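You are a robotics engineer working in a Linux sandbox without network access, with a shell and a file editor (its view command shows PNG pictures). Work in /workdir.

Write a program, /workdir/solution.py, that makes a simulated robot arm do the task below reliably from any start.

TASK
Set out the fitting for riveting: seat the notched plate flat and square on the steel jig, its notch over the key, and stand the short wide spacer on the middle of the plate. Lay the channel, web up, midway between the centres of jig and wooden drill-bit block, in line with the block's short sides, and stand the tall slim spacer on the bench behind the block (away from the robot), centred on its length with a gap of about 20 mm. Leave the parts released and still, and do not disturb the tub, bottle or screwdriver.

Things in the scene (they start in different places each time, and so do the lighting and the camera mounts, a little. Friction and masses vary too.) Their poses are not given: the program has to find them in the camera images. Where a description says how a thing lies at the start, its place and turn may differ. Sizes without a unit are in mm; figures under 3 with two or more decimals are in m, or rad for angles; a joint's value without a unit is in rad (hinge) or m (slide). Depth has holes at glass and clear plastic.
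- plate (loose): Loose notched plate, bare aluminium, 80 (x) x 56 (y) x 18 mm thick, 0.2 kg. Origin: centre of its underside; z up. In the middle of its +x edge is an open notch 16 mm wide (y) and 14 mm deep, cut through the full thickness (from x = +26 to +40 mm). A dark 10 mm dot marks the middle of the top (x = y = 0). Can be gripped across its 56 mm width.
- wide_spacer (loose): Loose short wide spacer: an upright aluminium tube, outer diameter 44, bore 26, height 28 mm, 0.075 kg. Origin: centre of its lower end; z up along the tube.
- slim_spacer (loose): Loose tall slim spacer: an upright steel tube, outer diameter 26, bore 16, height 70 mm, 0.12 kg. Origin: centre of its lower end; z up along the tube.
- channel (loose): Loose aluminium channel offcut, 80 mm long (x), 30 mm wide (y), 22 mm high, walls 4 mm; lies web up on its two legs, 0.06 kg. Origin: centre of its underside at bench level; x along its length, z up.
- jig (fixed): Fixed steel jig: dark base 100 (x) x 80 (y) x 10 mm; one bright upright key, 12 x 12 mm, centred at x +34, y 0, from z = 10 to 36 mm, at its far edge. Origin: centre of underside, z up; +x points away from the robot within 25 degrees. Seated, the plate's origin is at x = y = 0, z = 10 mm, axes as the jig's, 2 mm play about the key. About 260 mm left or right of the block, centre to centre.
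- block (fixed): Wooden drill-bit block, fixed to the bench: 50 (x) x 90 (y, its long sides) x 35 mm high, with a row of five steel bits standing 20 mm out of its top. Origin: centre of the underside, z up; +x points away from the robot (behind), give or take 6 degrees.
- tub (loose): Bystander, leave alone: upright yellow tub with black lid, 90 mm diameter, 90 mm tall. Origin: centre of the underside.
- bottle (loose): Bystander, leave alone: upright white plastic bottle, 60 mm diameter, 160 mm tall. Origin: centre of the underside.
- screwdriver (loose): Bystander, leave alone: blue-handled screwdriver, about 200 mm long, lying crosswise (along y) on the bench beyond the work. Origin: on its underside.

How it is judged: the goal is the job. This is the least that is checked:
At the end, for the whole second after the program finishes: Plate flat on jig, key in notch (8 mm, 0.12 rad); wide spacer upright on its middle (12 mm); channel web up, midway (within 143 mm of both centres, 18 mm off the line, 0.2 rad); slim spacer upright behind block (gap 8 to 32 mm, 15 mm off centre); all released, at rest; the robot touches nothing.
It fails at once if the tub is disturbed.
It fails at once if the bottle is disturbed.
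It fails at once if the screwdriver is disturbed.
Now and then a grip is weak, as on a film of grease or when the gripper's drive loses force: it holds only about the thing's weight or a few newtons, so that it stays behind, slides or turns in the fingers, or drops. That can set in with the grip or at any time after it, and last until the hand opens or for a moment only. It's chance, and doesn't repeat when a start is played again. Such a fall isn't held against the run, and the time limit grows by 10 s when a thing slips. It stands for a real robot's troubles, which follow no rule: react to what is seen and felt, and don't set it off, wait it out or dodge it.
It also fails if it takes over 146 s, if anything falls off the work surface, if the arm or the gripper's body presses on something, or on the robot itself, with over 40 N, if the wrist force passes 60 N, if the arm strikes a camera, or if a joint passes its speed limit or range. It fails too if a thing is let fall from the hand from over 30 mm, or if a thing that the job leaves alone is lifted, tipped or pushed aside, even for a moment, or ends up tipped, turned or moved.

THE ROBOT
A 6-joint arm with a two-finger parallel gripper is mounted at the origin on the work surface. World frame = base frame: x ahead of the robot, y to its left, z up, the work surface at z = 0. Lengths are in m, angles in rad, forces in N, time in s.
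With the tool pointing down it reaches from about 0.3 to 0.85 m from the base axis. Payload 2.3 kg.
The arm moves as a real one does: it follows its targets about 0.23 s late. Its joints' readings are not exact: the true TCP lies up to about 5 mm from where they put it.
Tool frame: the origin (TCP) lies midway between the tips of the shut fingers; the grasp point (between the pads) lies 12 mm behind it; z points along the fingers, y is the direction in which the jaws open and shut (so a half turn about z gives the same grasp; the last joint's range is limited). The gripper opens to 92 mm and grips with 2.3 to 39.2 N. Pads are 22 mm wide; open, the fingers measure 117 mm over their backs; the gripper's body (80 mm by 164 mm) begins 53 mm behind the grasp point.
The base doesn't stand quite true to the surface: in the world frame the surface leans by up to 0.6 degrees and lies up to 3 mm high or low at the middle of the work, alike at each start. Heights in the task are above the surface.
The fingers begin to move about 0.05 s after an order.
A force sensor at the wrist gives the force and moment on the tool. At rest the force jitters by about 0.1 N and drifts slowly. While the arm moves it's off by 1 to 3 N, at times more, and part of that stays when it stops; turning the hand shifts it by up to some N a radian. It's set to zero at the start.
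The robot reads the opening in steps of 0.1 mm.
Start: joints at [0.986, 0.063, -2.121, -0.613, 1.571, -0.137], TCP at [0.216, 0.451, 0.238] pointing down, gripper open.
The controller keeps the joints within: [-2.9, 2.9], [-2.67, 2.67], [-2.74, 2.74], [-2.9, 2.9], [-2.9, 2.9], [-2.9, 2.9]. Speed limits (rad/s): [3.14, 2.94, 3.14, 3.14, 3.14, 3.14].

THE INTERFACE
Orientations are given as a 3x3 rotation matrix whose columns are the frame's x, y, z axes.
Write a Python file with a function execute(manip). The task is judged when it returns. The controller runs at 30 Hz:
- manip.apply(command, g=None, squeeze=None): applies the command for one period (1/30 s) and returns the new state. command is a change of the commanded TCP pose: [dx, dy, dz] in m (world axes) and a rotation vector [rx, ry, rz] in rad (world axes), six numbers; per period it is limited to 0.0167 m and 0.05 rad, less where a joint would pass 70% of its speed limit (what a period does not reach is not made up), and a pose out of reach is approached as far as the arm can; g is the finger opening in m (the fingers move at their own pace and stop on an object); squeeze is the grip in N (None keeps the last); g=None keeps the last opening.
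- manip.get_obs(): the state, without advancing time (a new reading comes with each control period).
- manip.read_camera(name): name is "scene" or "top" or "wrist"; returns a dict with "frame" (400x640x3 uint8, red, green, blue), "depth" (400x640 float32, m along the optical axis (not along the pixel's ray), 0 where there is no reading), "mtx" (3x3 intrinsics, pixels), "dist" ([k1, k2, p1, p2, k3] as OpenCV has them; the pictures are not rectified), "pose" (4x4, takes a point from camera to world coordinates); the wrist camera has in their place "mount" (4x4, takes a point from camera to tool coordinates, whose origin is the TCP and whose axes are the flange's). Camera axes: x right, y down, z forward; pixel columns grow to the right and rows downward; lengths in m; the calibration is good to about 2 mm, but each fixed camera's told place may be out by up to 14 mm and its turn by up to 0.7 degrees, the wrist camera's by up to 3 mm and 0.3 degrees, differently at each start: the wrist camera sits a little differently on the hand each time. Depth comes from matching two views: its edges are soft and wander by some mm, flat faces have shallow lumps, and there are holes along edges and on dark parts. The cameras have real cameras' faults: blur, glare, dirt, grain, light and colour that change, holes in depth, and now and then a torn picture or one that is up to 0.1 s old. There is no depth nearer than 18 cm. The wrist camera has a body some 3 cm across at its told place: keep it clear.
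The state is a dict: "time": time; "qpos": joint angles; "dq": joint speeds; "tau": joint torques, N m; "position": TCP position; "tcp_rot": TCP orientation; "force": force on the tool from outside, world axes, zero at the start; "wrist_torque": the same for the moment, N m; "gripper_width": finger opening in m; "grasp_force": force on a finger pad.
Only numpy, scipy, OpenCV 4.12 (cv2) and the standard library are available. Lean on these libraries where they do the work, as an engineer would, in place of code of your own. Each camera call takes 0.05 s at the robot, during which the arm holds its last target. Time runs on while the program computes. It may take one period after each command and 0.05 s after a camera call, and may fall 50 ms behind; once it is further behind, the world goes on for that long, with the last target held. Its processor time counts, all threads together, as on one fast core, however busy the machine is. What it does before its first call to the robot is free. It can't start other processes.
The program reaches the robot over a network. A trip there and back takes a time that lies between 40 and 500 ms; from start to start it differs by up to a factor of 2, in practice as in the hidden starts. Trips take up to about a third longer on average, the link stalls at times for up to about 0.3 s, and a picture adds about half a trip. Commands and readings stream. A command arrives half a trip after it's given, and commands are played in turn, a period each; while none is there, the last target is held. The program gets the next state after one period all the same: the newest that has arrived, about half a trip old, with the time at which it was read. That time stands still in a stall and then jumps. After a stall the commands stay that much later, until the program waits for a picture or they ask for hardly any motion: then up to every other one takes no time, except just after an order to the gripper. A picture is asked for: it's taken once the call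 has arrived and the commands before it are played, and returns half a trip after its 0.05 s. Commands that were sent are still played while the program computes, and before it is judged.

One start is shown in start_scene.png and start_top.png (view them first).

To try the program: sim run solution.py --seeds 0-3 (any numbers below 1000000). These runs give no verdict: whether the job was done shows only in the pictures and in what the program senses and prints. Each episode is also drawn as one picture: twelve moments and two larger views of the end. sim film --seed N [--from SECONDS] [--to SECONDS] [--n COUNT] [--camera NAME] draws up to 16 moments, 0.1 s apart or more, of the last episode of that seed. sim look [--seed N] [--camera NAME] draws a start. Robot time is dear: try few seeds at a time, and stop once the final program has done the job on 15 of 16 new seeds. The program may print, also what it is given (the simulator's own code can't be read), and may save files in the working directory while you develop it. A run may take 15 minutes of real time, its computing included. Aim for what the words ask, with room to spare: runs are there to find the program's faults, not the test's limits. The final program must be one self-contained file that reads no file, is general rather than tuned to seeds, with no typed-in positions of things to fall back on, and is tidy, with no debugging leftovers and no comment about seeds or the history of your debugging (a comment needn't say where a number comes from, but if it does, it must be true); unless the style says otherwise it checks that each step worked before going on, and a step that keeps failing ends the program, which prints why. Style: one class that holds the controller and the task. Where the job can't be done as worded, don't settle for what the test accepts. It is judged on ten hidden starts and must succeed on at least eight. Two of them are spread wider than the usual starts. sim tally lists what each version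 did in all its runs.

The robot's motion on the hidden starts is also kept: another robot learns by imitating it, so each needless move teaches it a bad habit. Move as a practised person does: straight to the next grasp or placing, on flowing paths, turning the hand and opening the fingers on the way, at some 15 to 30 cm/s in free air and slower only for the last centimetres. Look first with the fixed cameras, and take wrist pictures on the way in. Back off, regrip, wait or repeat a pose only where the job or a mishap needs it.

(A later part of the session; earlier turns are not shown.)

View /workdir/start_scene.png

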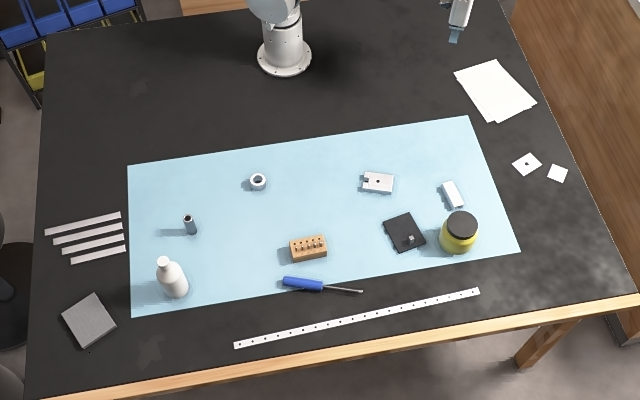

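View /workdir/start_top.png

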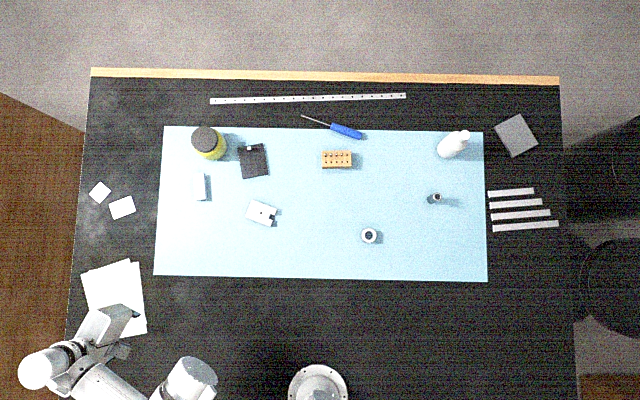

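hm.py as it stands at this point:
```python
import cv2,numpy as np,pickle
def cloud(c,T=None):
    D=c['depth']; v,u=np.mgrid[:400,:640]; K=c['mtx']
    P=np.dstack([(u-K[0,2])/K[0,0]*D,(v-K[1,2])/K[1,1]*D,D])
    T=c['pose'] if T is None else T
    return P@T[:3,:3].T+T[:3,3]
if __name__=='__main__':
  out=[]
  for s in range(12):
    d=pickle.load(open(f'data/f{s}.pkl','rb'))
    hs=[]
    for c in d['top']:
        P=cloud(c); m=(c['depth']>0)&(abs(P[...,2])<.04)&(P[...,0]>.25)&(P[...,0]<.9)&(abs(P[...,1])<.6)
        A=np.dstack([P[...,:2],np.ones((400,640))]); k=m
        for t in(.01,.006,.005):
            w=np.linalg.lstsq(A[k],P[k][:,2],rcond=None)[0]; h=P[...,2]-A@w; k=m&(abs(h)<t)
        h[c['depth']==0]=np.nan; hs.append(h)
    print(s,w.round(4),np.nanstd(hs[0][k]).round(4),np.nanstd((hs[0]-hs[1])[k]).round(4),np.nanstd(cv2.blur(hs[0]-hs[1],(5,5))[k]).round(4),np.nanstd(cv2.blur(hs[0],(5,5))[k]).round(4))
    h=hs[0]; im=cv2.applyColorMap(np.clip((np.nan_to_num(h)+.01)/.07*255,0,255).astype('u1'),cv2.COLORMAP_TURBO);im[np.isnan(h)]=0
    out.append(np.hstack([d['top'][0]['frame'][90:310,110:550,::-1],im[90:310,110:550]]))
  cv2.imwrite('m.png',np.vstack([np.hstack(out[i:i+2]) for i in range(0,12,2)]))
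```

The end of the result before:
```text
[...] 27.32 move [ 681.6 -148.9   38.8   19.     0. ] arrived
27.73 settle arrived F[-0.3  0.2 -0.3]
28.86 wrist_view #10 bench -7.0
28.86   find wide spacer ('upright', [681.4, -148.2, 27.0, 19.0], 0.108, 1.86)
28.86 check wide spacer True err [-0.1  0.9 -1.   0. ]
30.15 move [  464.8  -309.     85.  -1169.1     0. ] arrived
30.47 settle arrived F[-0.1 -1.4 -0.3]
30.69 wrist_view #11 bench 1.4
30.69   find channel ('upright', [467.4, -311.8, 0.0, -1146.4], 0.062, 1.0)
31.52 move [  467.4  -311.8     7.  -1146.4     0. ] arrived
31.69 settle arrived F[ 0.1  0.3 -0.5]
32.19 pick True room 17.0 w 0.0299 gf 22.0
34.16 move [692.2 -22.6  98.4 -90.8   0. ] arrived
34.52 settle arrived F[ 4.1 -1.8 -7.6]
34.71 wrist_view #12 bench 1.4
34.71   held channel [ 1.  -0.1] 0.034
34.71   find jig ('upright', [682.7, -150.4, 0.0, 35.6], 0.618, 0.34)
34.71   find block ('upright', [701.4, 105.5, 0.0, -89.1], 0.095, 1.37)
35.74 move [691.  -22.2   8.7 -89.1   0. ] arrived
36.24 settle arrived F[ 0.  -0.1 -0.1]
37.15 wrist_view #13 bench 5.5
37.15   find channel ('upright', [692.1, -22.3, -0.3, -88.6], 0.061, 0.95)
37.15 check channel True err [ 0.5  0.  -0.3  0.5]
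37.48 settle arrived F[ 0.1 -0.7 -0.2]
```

View /workdir/pics/film_16_0.png

```bash
cd /workdir; cat > w.py <<'E'
import pickle,cv2,numpy as np,sys
log,pics=pickle.load(open(f'data/r{sys.argv[1]}.pkl','rb'));out=[]
from hm import cloud
for i in map(int,sys.argv[2:]):
    n,c,b=pics[i]
    T=np.eye(4);T[:3,:3]=b['tcp_rot'];T[:3,3]=b['position'];z=cloud(c,T@c['mount'] if n=='wrist' else None)[...,2]
    h=cv2.applyColorMap(np.clip((z+.01)/.08*255,0,255).astype('u1'),cv2.COLORMAP_TURBO);h[c['depth']==0]=0
    out.append(np.vstack([c['frame'][...,::-1],h]))
while len(out)%3:out.append(out[0]*0)
cv2.imwrite('m.png',np.vstack([np.hstack(out[i:i+3]) for i in range(0,len(out),3)]))
E
cat > tr.py <<'E'
import pickle,numpy as np,sys
np.set_printoptions(suppress=True,linewidth=200)
log,pics=pickle.load(open(f'data/r{sys.argv[1]}.pkl','rb'));r=list(map(float,sys.argv[2:]))
for c,k,o,cmd in log:
    if any(a<o['time']<b for a,b in zip(r[::2],r[1::2])):print(f"{o['time']:.2f}",(cmd[:3]*1000).round(1),(o['position']*1000).round(1),o['force'].round(1),round(o['gripper_width']*1000,1),round(o['grasp_force'],1),k or '')
E
python3 w.py 4349913 3 6 9 12 7 10; python3 tr.py 4349913 5.2 6.6 9.6 11.3 18.4 20.2
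```

View /workdir/m.png

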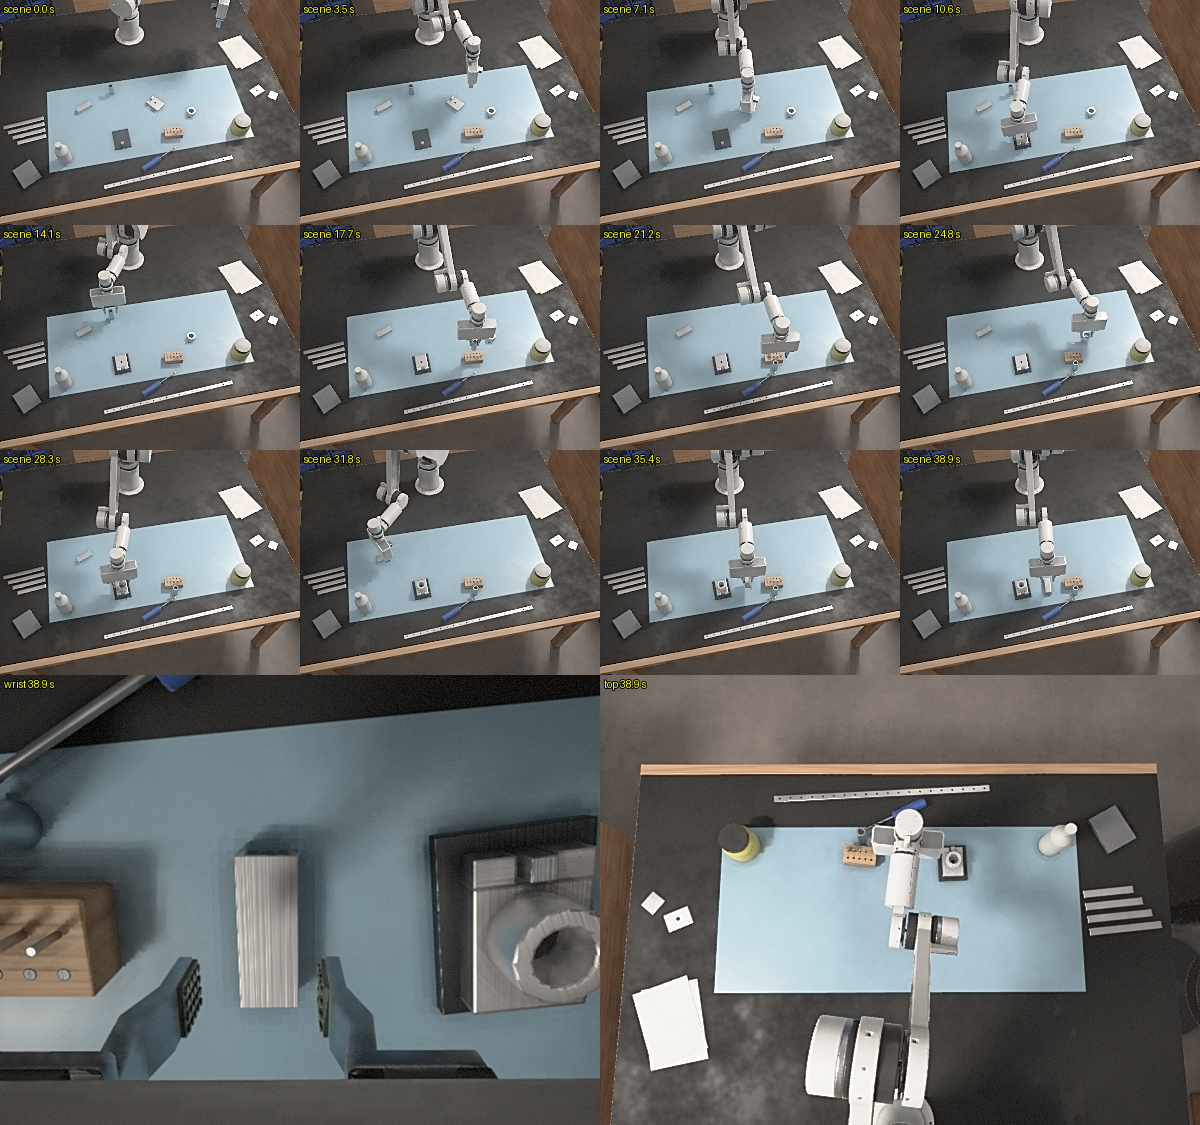

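```text
5.22 [517.8  52.5   8.9] [518.9  51.5  36.1] [ 0.4 -2.4  0. ] 82.0 0.0 
5.26 [517.8  52.5   8.1] [518.4  51.6  31.5] [-0.4 -2.2  0.2] 82.0 0.0 
5.28 [517.8  52.5   7.6] [517.9  51.6  28.1] [-0.  -2.  -0.6] 82.0 0.0 
5.31 [517.8  52.5   7.5] [517.3  51.6  24.9] [-0.2 -2.2 -1.3] 82.0 0.0 
5.36 [517.8  52.5   7.4] [516.4  51.7  19.2] [-0.9 -1.1  0.1] 82.0 0.0 
5.39 [517.8  52.5   7.4] [516.   51.7  16. ] [-1.2 -0.7 -0.9] 82.0 0.0 
5.42 [517.8  52.5   7.4] [515.8  51.8  13.6] [-1.1 -1.3 -0.8] 82.0 0.0 
5.44 [517.8  52.5   7.4] [515.8  51.8  12.6] [-1.1 -1.5 -0.1] 82.0 0.0 
5.49 [517.8  52.5   7.4] [516.2  51.9  10.6] [-0.8 -1.7  0.1] 82.0 0.0 
5.52 [517.8  52.5   7.4] [516.5  52.   10. ] [-1.1 -1.8  0.2] 82.0 0.0 {'g': 0.0, 'squeeze': 22.0}
5.56 [517.8  52.5   7.4] [517.   52.1   9.6] [-0.5 -1.4  0.2] 82.0 0.0 
5.59 [517.8  52.5   7.4] [517.5  52.2   9.6] [-1.2 -1.2 -0. ] 82.0 0.0 
5.62 [517.8  52.5   7.4] [517.8  52.3   9.6] [-1.  -1.1 -0. ] 82.0 0.0 
5.66 [517.8  52.5   7.4] [518.1  52.4   9.7] [-0.5 -1.3 -0. ] 80.5 0.0 
5.69 [517.8  52.5   7.4] [518.3  52.4   9.7] [-0.7 -1.4  0.2] 77.6 0.0 
5.72 [517.8  52.5   7.4] [518.4  52.5   9.7] [-0.6 -1.5 -0.2] 74.8 0.0 
5.76 [517.8  52.5   7.4] [518.4  52.5   9.5] [-0.6 -1.6 -0.1] 69.9 0.0 
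5.79 [517.8  52.5   7.4] [518.4  52.6   9.4] [-0.6 -1.8  0.2] 65.7 0.0 
5.82 [517.8  52.5   7.4] [518.3  52.6   9.3] [-0.6 -1.4 -0. ] 62.5 0.0 
5.86 [517.8  52.5   7.4] [518.3  52.6   9. ] [-0.6 -1.3 -0.1] 57.1 0.0 
5.89 [517.8  52.5   7.4] [518.3  52.6   8.9] [-6.6 -1.9  8.8] 55.9 22.0 
5.92 [517.8  52.5   7.4] [518.3  52.6   8.9] [-9.1 -1.8 11. ] 55.9 22.0 
5.95 [517.8  52.5   7.4] [518.3  52.6   8.9] [-6.6 -2.1  8.5] 55.9 22.0 
5.99 [517.8  52.5   7.4] [518.3  52.6   8.9] [-7.2 -1.9  8.6] 55.9 22.0 
6.03 [517.8  52.5   7.4] [518.3  52.6   8.9] [-7.1 -2.   8.9] 55.9 22.0 
6.06 [517.8  52.5   7.5] [518.3  52.6   8.9] [-7.2 -2.1  8.9] 55.9 22.0 
6.09 [517.8  52.5   7.7] [518.3  52.6   8.9] [-7.1 -2.2  8.9] 55.9 22.0 
6.12 [517.8  52.5   8.3] [518.3  52.6   8.9] [-7.2 -2.1  8.8] 55.9 22.0 
6.16 [517.8  52.5   9.5] [518.3  52.6   8.9] [-7.2 -2.   8.9] 55.9 22.0 
6.19 [517.8  52.5  11.3] [518.3  52.6   8.9] [-7.2 -2.1  8.6] 55.9 22.0 
6.22 [517.9  52.3  13.9] [518.3  52.6   8.9] [-7.3 -2.1  8.7] 55.9 22.0 
6.25 [518.2  51.9  17.1] [518.3  52.6   8.9] [-7.3 -2.   8.9] 55.9 22.0 
6.28 [518.6  51.3  20.5] [518.3  52.6   8.9] [-5.9 -2.   5.3] 55.9 22.0 
6.33 [519.4  50.2  24. ] [518.2  52.6   9. ] [-0.9 -1.6 -2.3] 55.9 22.0 
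6.36 [520.5  48.7  27.3] [518.   52.6   9.2] [-0.7 -1.4 -3. ] 55.9 22.0 
6.39 [521.9  46.7  30.1] [517.8  52.6   9.7] [-0.8 -1.6 -3.2] 55.9 22.0 
6.41 [523.6  44.2  32.3] [517.8  52.7  10.3] [-0.9 -1.4 -3.3] 55.9 22.0 
6.46 [525.5  41.5  33.8] [518.   52.6  12.9] [-1.  -1.3 -3.5] 55.9 22.0 
6.49 [527.7  38.4  34.9] [518.3  52.4  15.4] [-1.8 -1.  -3.9] 55.9 22.0 
6.52 [529.9  35.2  35.7] [518.7  52.   17.5] [-2.  -2.  -3.3] 55.9 22.0 
6.56 [532.2  32.   36.4] [519.4  51.   21.2] [-2.5 -2.5 -2.8] 55.9 22.0 
6.59 [534.5  28.7  37. ] [520.2  49.7  24.2] [-1.4 -1.5 -3.3] 55.9 22.0 
9.61 [ 681.1 -149.8   43.2] [ 672.3 -150.2   63.2] [ 2.1 -1.1 -0.8] 55.9 22.0 
9.65 [ 681.1 -149.8   41.5] [ 675.  -150.3   60. ] [ 1.8 -1.6 -2. ] 55.9 22.0 
9.68 [ 681.1 -149.8   39.9] [ 676.5 -150.3   57.2] [ 1.5 -1.  -2. ] 55.9 22.0 
9.71 [ 681.1 -149.8   38.2] [ 677.1 -150.1   55. ] [ 0.6 -0.7 -3. ] 55.9 22.0 
9.75 [ 681.1 -149.8   36.5] [ 677.7 -149.9   51.5] [ 0.6 -1.  -2.9] 55.9 22.0 
9.78 [ 681.1 -149.8   34.9] [ 678.  -149.7   49.7] [ 0.6 -0.3 -2.8] 55.9 22.0 
9.82 [ 681.1 -149.8   33.2] [ 678.5 -149.5   47.2] [ 0.9 -0.4 -3.1] 55.9 22.0 
9.84 [ 681.1 -149.8   31.5] [ 678.7 -149.5   45.9] [ 0.6 -0.3 -2.2] 55.9 22.0 
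9.88 [ 681.1 -149.8   29.9] [ 679.1 -149.4   43.9] [ 0.2 -0.7 -2.7] 55.9 22.0 
9.92 [ 681.1 -149.8   28.2] [ 679.5 -149.5   42.6] [ 0.3 -0.1 -2.8] 55.9 22.0 
9.95 [ 681.1 -149.8   26.5] [ 679.9 -149.5   41.3] [ 0.3 -0.3 -2.5] 55.9 22.0 
9.98 [ 681.1 -149.8   24.9] [ 680.2 -149.6   40. ] [-0.2 -0.1 -2.7] 55.9 22.0 
10.02 [ 681.1 -149.8   23.2] [ 680.5 -149.6   38.6] [ 0.  -0.1 -3. ] 55.9 22.0 
10.05 [ 681.1 -149.8   21.7] [ 680.8 -149.7   37.1] [ 0.3  0.2 -2.7] 55.9 22.0 
10.08 [ 681.1 -149.8   20.4] [ 680.9 -149.7   35.6] [ 0.8  0.1 -2.5] 55.9 22.0 
10.11 [ 681.1 -149.8   19.4] [ 681.  -149.7   34.4] [ 0.7 -0.5 -2.4] 55.9 22.0 
10.15 [ 681.1 -149.8   18.7] [ 681.1 -149.7   32.2] [ 0.7  0.4 -2.9] 55.9 22.0 
10.18 [ 681.1 -149.8   18.4] [ 681.1 -149.7   30.9] [ 0.5  0.1 -2.4] 55.9 22.0 
10.21 [ 681.1 -149.8   18.2] [ 681.  -149.7   29.1] [-0.1 -0.1 -2.8] 55.9 22.0 
10.25 [ 681.1 -149.8   18.2] [ 681.  -149.7   27. ] [-0.4 -0.3 -2.4] 55.9 22.0 
10.28 [ 681.1 -149.8   18.2] [ 681.  -149.6   25.3] [ 0.3 -0.8 -2.7] 55.9 22.0 
10.32 [ 681.1 -149.8   18.2] [ 680.9 -149.6   23.8] [ 0.5 -1.  -2.6] 55.9 22.0 
10.34 [ 681.1 -149.8   18.2] [ 680.9 -149.6   22.8] [ 0.5 -0.8 -3. ] 55.9 22.0 
10.38 [ 681.1 -149.8   18.2] [ 680.8 -149.6   21.6] [ 0.5 -0.7 -2.7] 55.9 22.0 
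10.41 [ 681.1 -149.8   18.2] [ 680.8 -149.6   20.7] [-0.  -0.2 -2.5] 55.9 22.0 
10.45 [ 681.1 -149.8   18.2] [ 680.8 -149.6   19.9] [ 0.4 -0.1 -2.9] 55.9 22.0 
10.48 [ 681.1 -149.8   18.2] [ 680.9 -149.6   19.6] [ 0.8 -0.3 -2.6] 55.9 22.0 
10.50 [ 681.1 -149.8   18.2] [ 680.9 -149.6   19.5] [ 0.6 -0.3 -2.4] 55.9 22.0 {'g': 0.07186200000000001}
10.55 [ 681.1 -149.8   18.2] [ 681.1 -149.6   19.4] [ 0.7 -0.2 -2.5] 55.9 22.0 
10.58 [ 681.1 -149.8   18.2] [ 681.2 -149.7   19.4] [ 0.5 -0.4 -2.5] 55.9 22.0 
10.62 [ 681.1 -149.8   18.2] [ 681.3 -149.7   19.4] [ 0.6 -0.4 -2.4] 55.9 22.0 
10.65 [ 681.1 -149.8   18.2] [ 681.5 -149.8   19.6] [ 0.8 -0.6  0.4] 57.3 0.0 
10.68 [ 681.1 -149.8   18.2] [ 681.7 -149.9   19.8] [ 0.9 -0.4  0.4] 60.3 0.0 
10.72 [ 681.1 -149.8   18.3] [ 681.9 -149.9   20. ] [ 0.7 -0.5  0.6] 63.9 0.0 
10.75 [ 681.1 -149.8   18.9] [ 682.  -149.9   20.1] [ 0.3 -0.4  0.2] 67.6 0.0 
10.78 [ 681.1 -149.8   20.4] [ 682.  -149.9   20. ] [ 0.4 -0.6  0.2] 69.7 0.0 
10.82 [ 681.1 -149.8   23. ] [ 682.  -149.9   20. ] [ 0.4 -0.5  0. ] 70.8 0.0 
10.85 [ 681.1 -149.8   27. ] [ 681.9 -149.9   19.9] [ 0.4 -0.4 -0.1] 71.3 0.0 
10.88 [ 681.1 -149.8   32.3] [ 681.9 -149.9   19.8] [ 0.4 -0.3  0.2] 71.7 0.0 
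10.92 [ 681.1 -149.8   38.3] [ 681.9 -149.9   19.9] [ 0.6 -0.4  0.1] 71.8 0.0 
10.95 [ 681.1 -149.8   44.9] [ 681.9 -149.9   20. ] [ 0.7 -0.5 -0.1] 71.8 0.0 
10.98 [ 681.1 -149.8   51.4] [ 681.7 -149.8   20.4] [ 0.8 -0.5 -0.4] 71.9 0.0 
11.02 [ 681.1 -149.8   57.5] [ 681.5 -149.8   21.4] [ 0.9 -0.7 -0.4] 71.9 0.0 
11.05 [ 681.1 -149.8   62.6] [ 681.2 -149.7   23.2] [ 1.5 -0.2 -0.7] 71.9 0.0 
11.08 [ 681.1 -149.8   66.6] [ 681.  -149.6   26.1] [ 0.5 -1.1 -1.7] 71.9 0.0 
11.11 [ 681.1 -149.8   69.3] [ 680.9 -149.6   29. ] [ 0.5 -1.4 -1.4] 71.9 0.0 
11.15 [ 681.1 -149.8   70.7] [ 681.  -149.6   35. ] [-0.4 -0.3 -1.2] 71.9 0.0 
11.18 [ 681.1 -149.8   71.3] [ 681.3 -149.7   40.6] [-0.4  0.1 -1.5] 71.9 0.0 
18.48 [757.   99.8  54.1] [755.1 101.5  89.1] [ 0.6 -1.2 -2. ] 24.8 22.0 
18.52 [757.   99.8  51.7] [755.3 101.3  84.1] [-0.1 -0.6 -1.6] 24.8 22.0 
18.55 [757.   99.8  49.8] [755.3 101.1  79.4] [-0.2 -0.3 -0.8] 24.8 22.0 
18.57 [757.   99.8  48.2] [755.2 100.9  76.1] [-0.2 -0.1 -1.4] 24.8 22.0 
18.61 [757.   99.8  46.6] [755.  100.7  72.3] [ 0.1  0.4 -2.2] 24.8 22.0 
18.65 [757.   99.8  45.3] [755.2 100.6  68.7] [ 0.  -0.1 -2.5] 24.8 22.0 
18.68 [757.   99.8  44.3] [755.6 100.4  66.4] [ 0.1 -0.2 -1.6] 24.8 22.0 
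18.70 [757.   99.8  43.7] [755.8 100.4  65.4] [ 0.9 -0.8 -1.6] 24.8 22.0 
18.74 [757.   99.8  43.3] [756.5 100.3  62.9] [ 0.4 -0.8 -0.5] 24.8 22.0 
18.78 [757.   99.8  43.2] [756.9 100.2  60.3] [ 0.6 -0.3 -0.6] 24.8 22.0 
18.82 [757.   99.8  43.1] [757.1 100.2  58.1] [ 0.4  0.9 -1.1] 24.8 22.0 
18.85 [757.   99.8  43.1] [757.2 100.1  55.9] [ 0.3  0.  -1.6] 24.8 22.0 
18.88 [757.   99.8  43.1] [757.2 100.1  54.2] [ 0.6  0.1 -1.5] 24.8 22.0 
18.92 [757.   99.8  43.1] [757.1 100.   51.6] [ 1.2 -0.4 -1.4] 24.8 22.0 
18.95 [757.   99.8  43.1] [757.  100.   49.8] [ 0.8 -0.1 -1.9] 24.8 22.0 
18.98 [757.   99.8  43.1] [756.9 100.   48.2] [ 0.7 -0.9 -1.8] 24.8 22.0 
19.02 [757.   99.8  43.1] [756.8 100.   46.9] [ 0.5 -1.1 -1.9] 24.8 22.0 
19.03 [757.   99.8  43.1] [756.8 100.   46.4] [ 0.4 -0.6 -1.5] 24.8 22.0 
19.08 [757.   99.8  43.1] [756.8 100.   45.3] [ 0.3 -0.7 -1.8] 24.8 22.0 
19.12 [757.   99.8  43.1] [756.9  99.9  45.1] [-1.1 -0.8  2.4] 24.8 22.0 
19.15 [757.   99.8  43.1] [757.2 100.   45.1] [-1.4 -1.   1.4] 24.8 22.0 
19.18 [757.   99.8  43.1] [757.3 100.   45.1] [ 0.3 -0.7 -0.9] 24.8 22.0 
19.22 [757.   99.8  43.1] [757.4 100.   45.1] [ 0.3 -0.3 -0.7] 24.8 22.0 
19.25 [757.   99.8  43.1] [757.5 100.   45.1] [-0.5 -0.5  0.5] 24.8 22.0 
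19.28 [757.   99.8  43.1] [757.6 100.   45.1] [-1.2 -0.7  1.4] 24.8 22.0 
19.32 [757.   99.8  43.1] [757.6 100.   45. ] [-1.5 -0.8  2. ] 24.8 22.0 
19.35 [757.   99.8  43.1] [757.6 100.   45. ] [-1.9 -0.9  2.7] 24.8 22.0 
19.38 [757.   99.8  43.1] [757.7 100.   45. ] [-2.3 -0.7  3.5] 24.8 22.0 
19.42 [757.   99.8  43.1] [757.7 100.   45. ] [-2.5 -1.   4.2] 24.8 22.0 
19.45 [757.   99.8  43.1] [757.7 100.   45. ] [-3.  -0.9  4.8] 24.8 22.0 
19.47 [757.   99.8  43.1] [757.7 100.   45. ] [-3.2 -1.1  5. ] 24.8 22.0 
19.52 [757.7 100.   45. ] [757.8 100.   45. ] [-3.4 -1.1  6.1] 24.8 22.0 
19.55 [757.7 100.   45. ] [757.8 100.   45. ] [-3.6 -1.2  5.9] 24.8 22.0 
19.57 [757.7 100.   45. ] [757.8 100.   45. ] [-3.5 -1.   6.2] 24.8 22.0 
19.62 [757.7 100.   45. ] [757.8 100.   45. ] [-3.6 -0.9  6.2] 24.8 22.0 
19.64 [757.7 100.   45. ] [757.8 100.   45. ] [-3.7 -0.7  5.9] 24.8 22.0 
19.68 [757.7 100.   45. ] [757.8  99.9  45. ] [-3.8 -0.8  5.4] 24.8 22.0 
19.72 [757.7 100.   45. ] [757.9 100.   45. ] [-3.8 -0.8  5.4] 24.8 22.0 
19.75 [757.7 100.   45. ] [757.9 100.   45. ] [-3.8 -0.9  4.9] 24.8 22.0 
19.78 [757.7 100.   45. ] [757.9 100.   45. ] [ 0.2 -0.2  2.2] 24.8 22.0 {'g': 0.040804}
19.82 [757.7 100.   45. ] [757.9 100.   45. ] [-0.3 -0.4  0.9] 24.8 22.0 
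19.85 [757.7 100.   45. ] [757.9 100.   45.1] [-0.3 -0.4  0.6] 24.8 22.0 
19.88 [757.7 100.   45. ] [757.9 100.   45. ] [-0.3 -0.3  0.8] 24.8 22.0 
19.92 [757.7 100.   45. ] [757.9  99.9  45. ] [ 0.6 -0.6 -0.1] 26.3 0.0 
19.95 [757.7 100.   45. ] [757.9  99.9  45. ] [ 0.5 -0.6  0.1] 29.3 0.0 
19.98 [757.7 100.   45.1] [757.9  99.9  45. ] [ 0.5 -0.6 -0.1] 33.0 0.0 
20.02 [757.7 100.   45.7] [757.9  99.9  45. ] [ 0.6 -0.4 -0.1] 36.7 0.0 
20.05 [757.7 100.   47.2] [757.9  99.9  45. ] [ 0.5 -0.5 -0.2] 38.8 0.0 
20.08 [757.7 100.   49.9] [757.9  99.9  45. ] [ 0.5 -0.4 -0. ] 39.8 0.0 
20.12 [757.7 100.   53.9] [757.9  99.9  45.1] [ 0.5 -0.5  0.1] 40.3 0.0 
20.14 [757.7 100.   59.1] [758.   99.9  45.1] [ 0.5 -0.7  0. ] 40.5 0.0 
20.18 [757.6 100.   65.1] [758.   99.9  45.4] [ 0.6 -0.6 -0.2] 40.7 0.0
```

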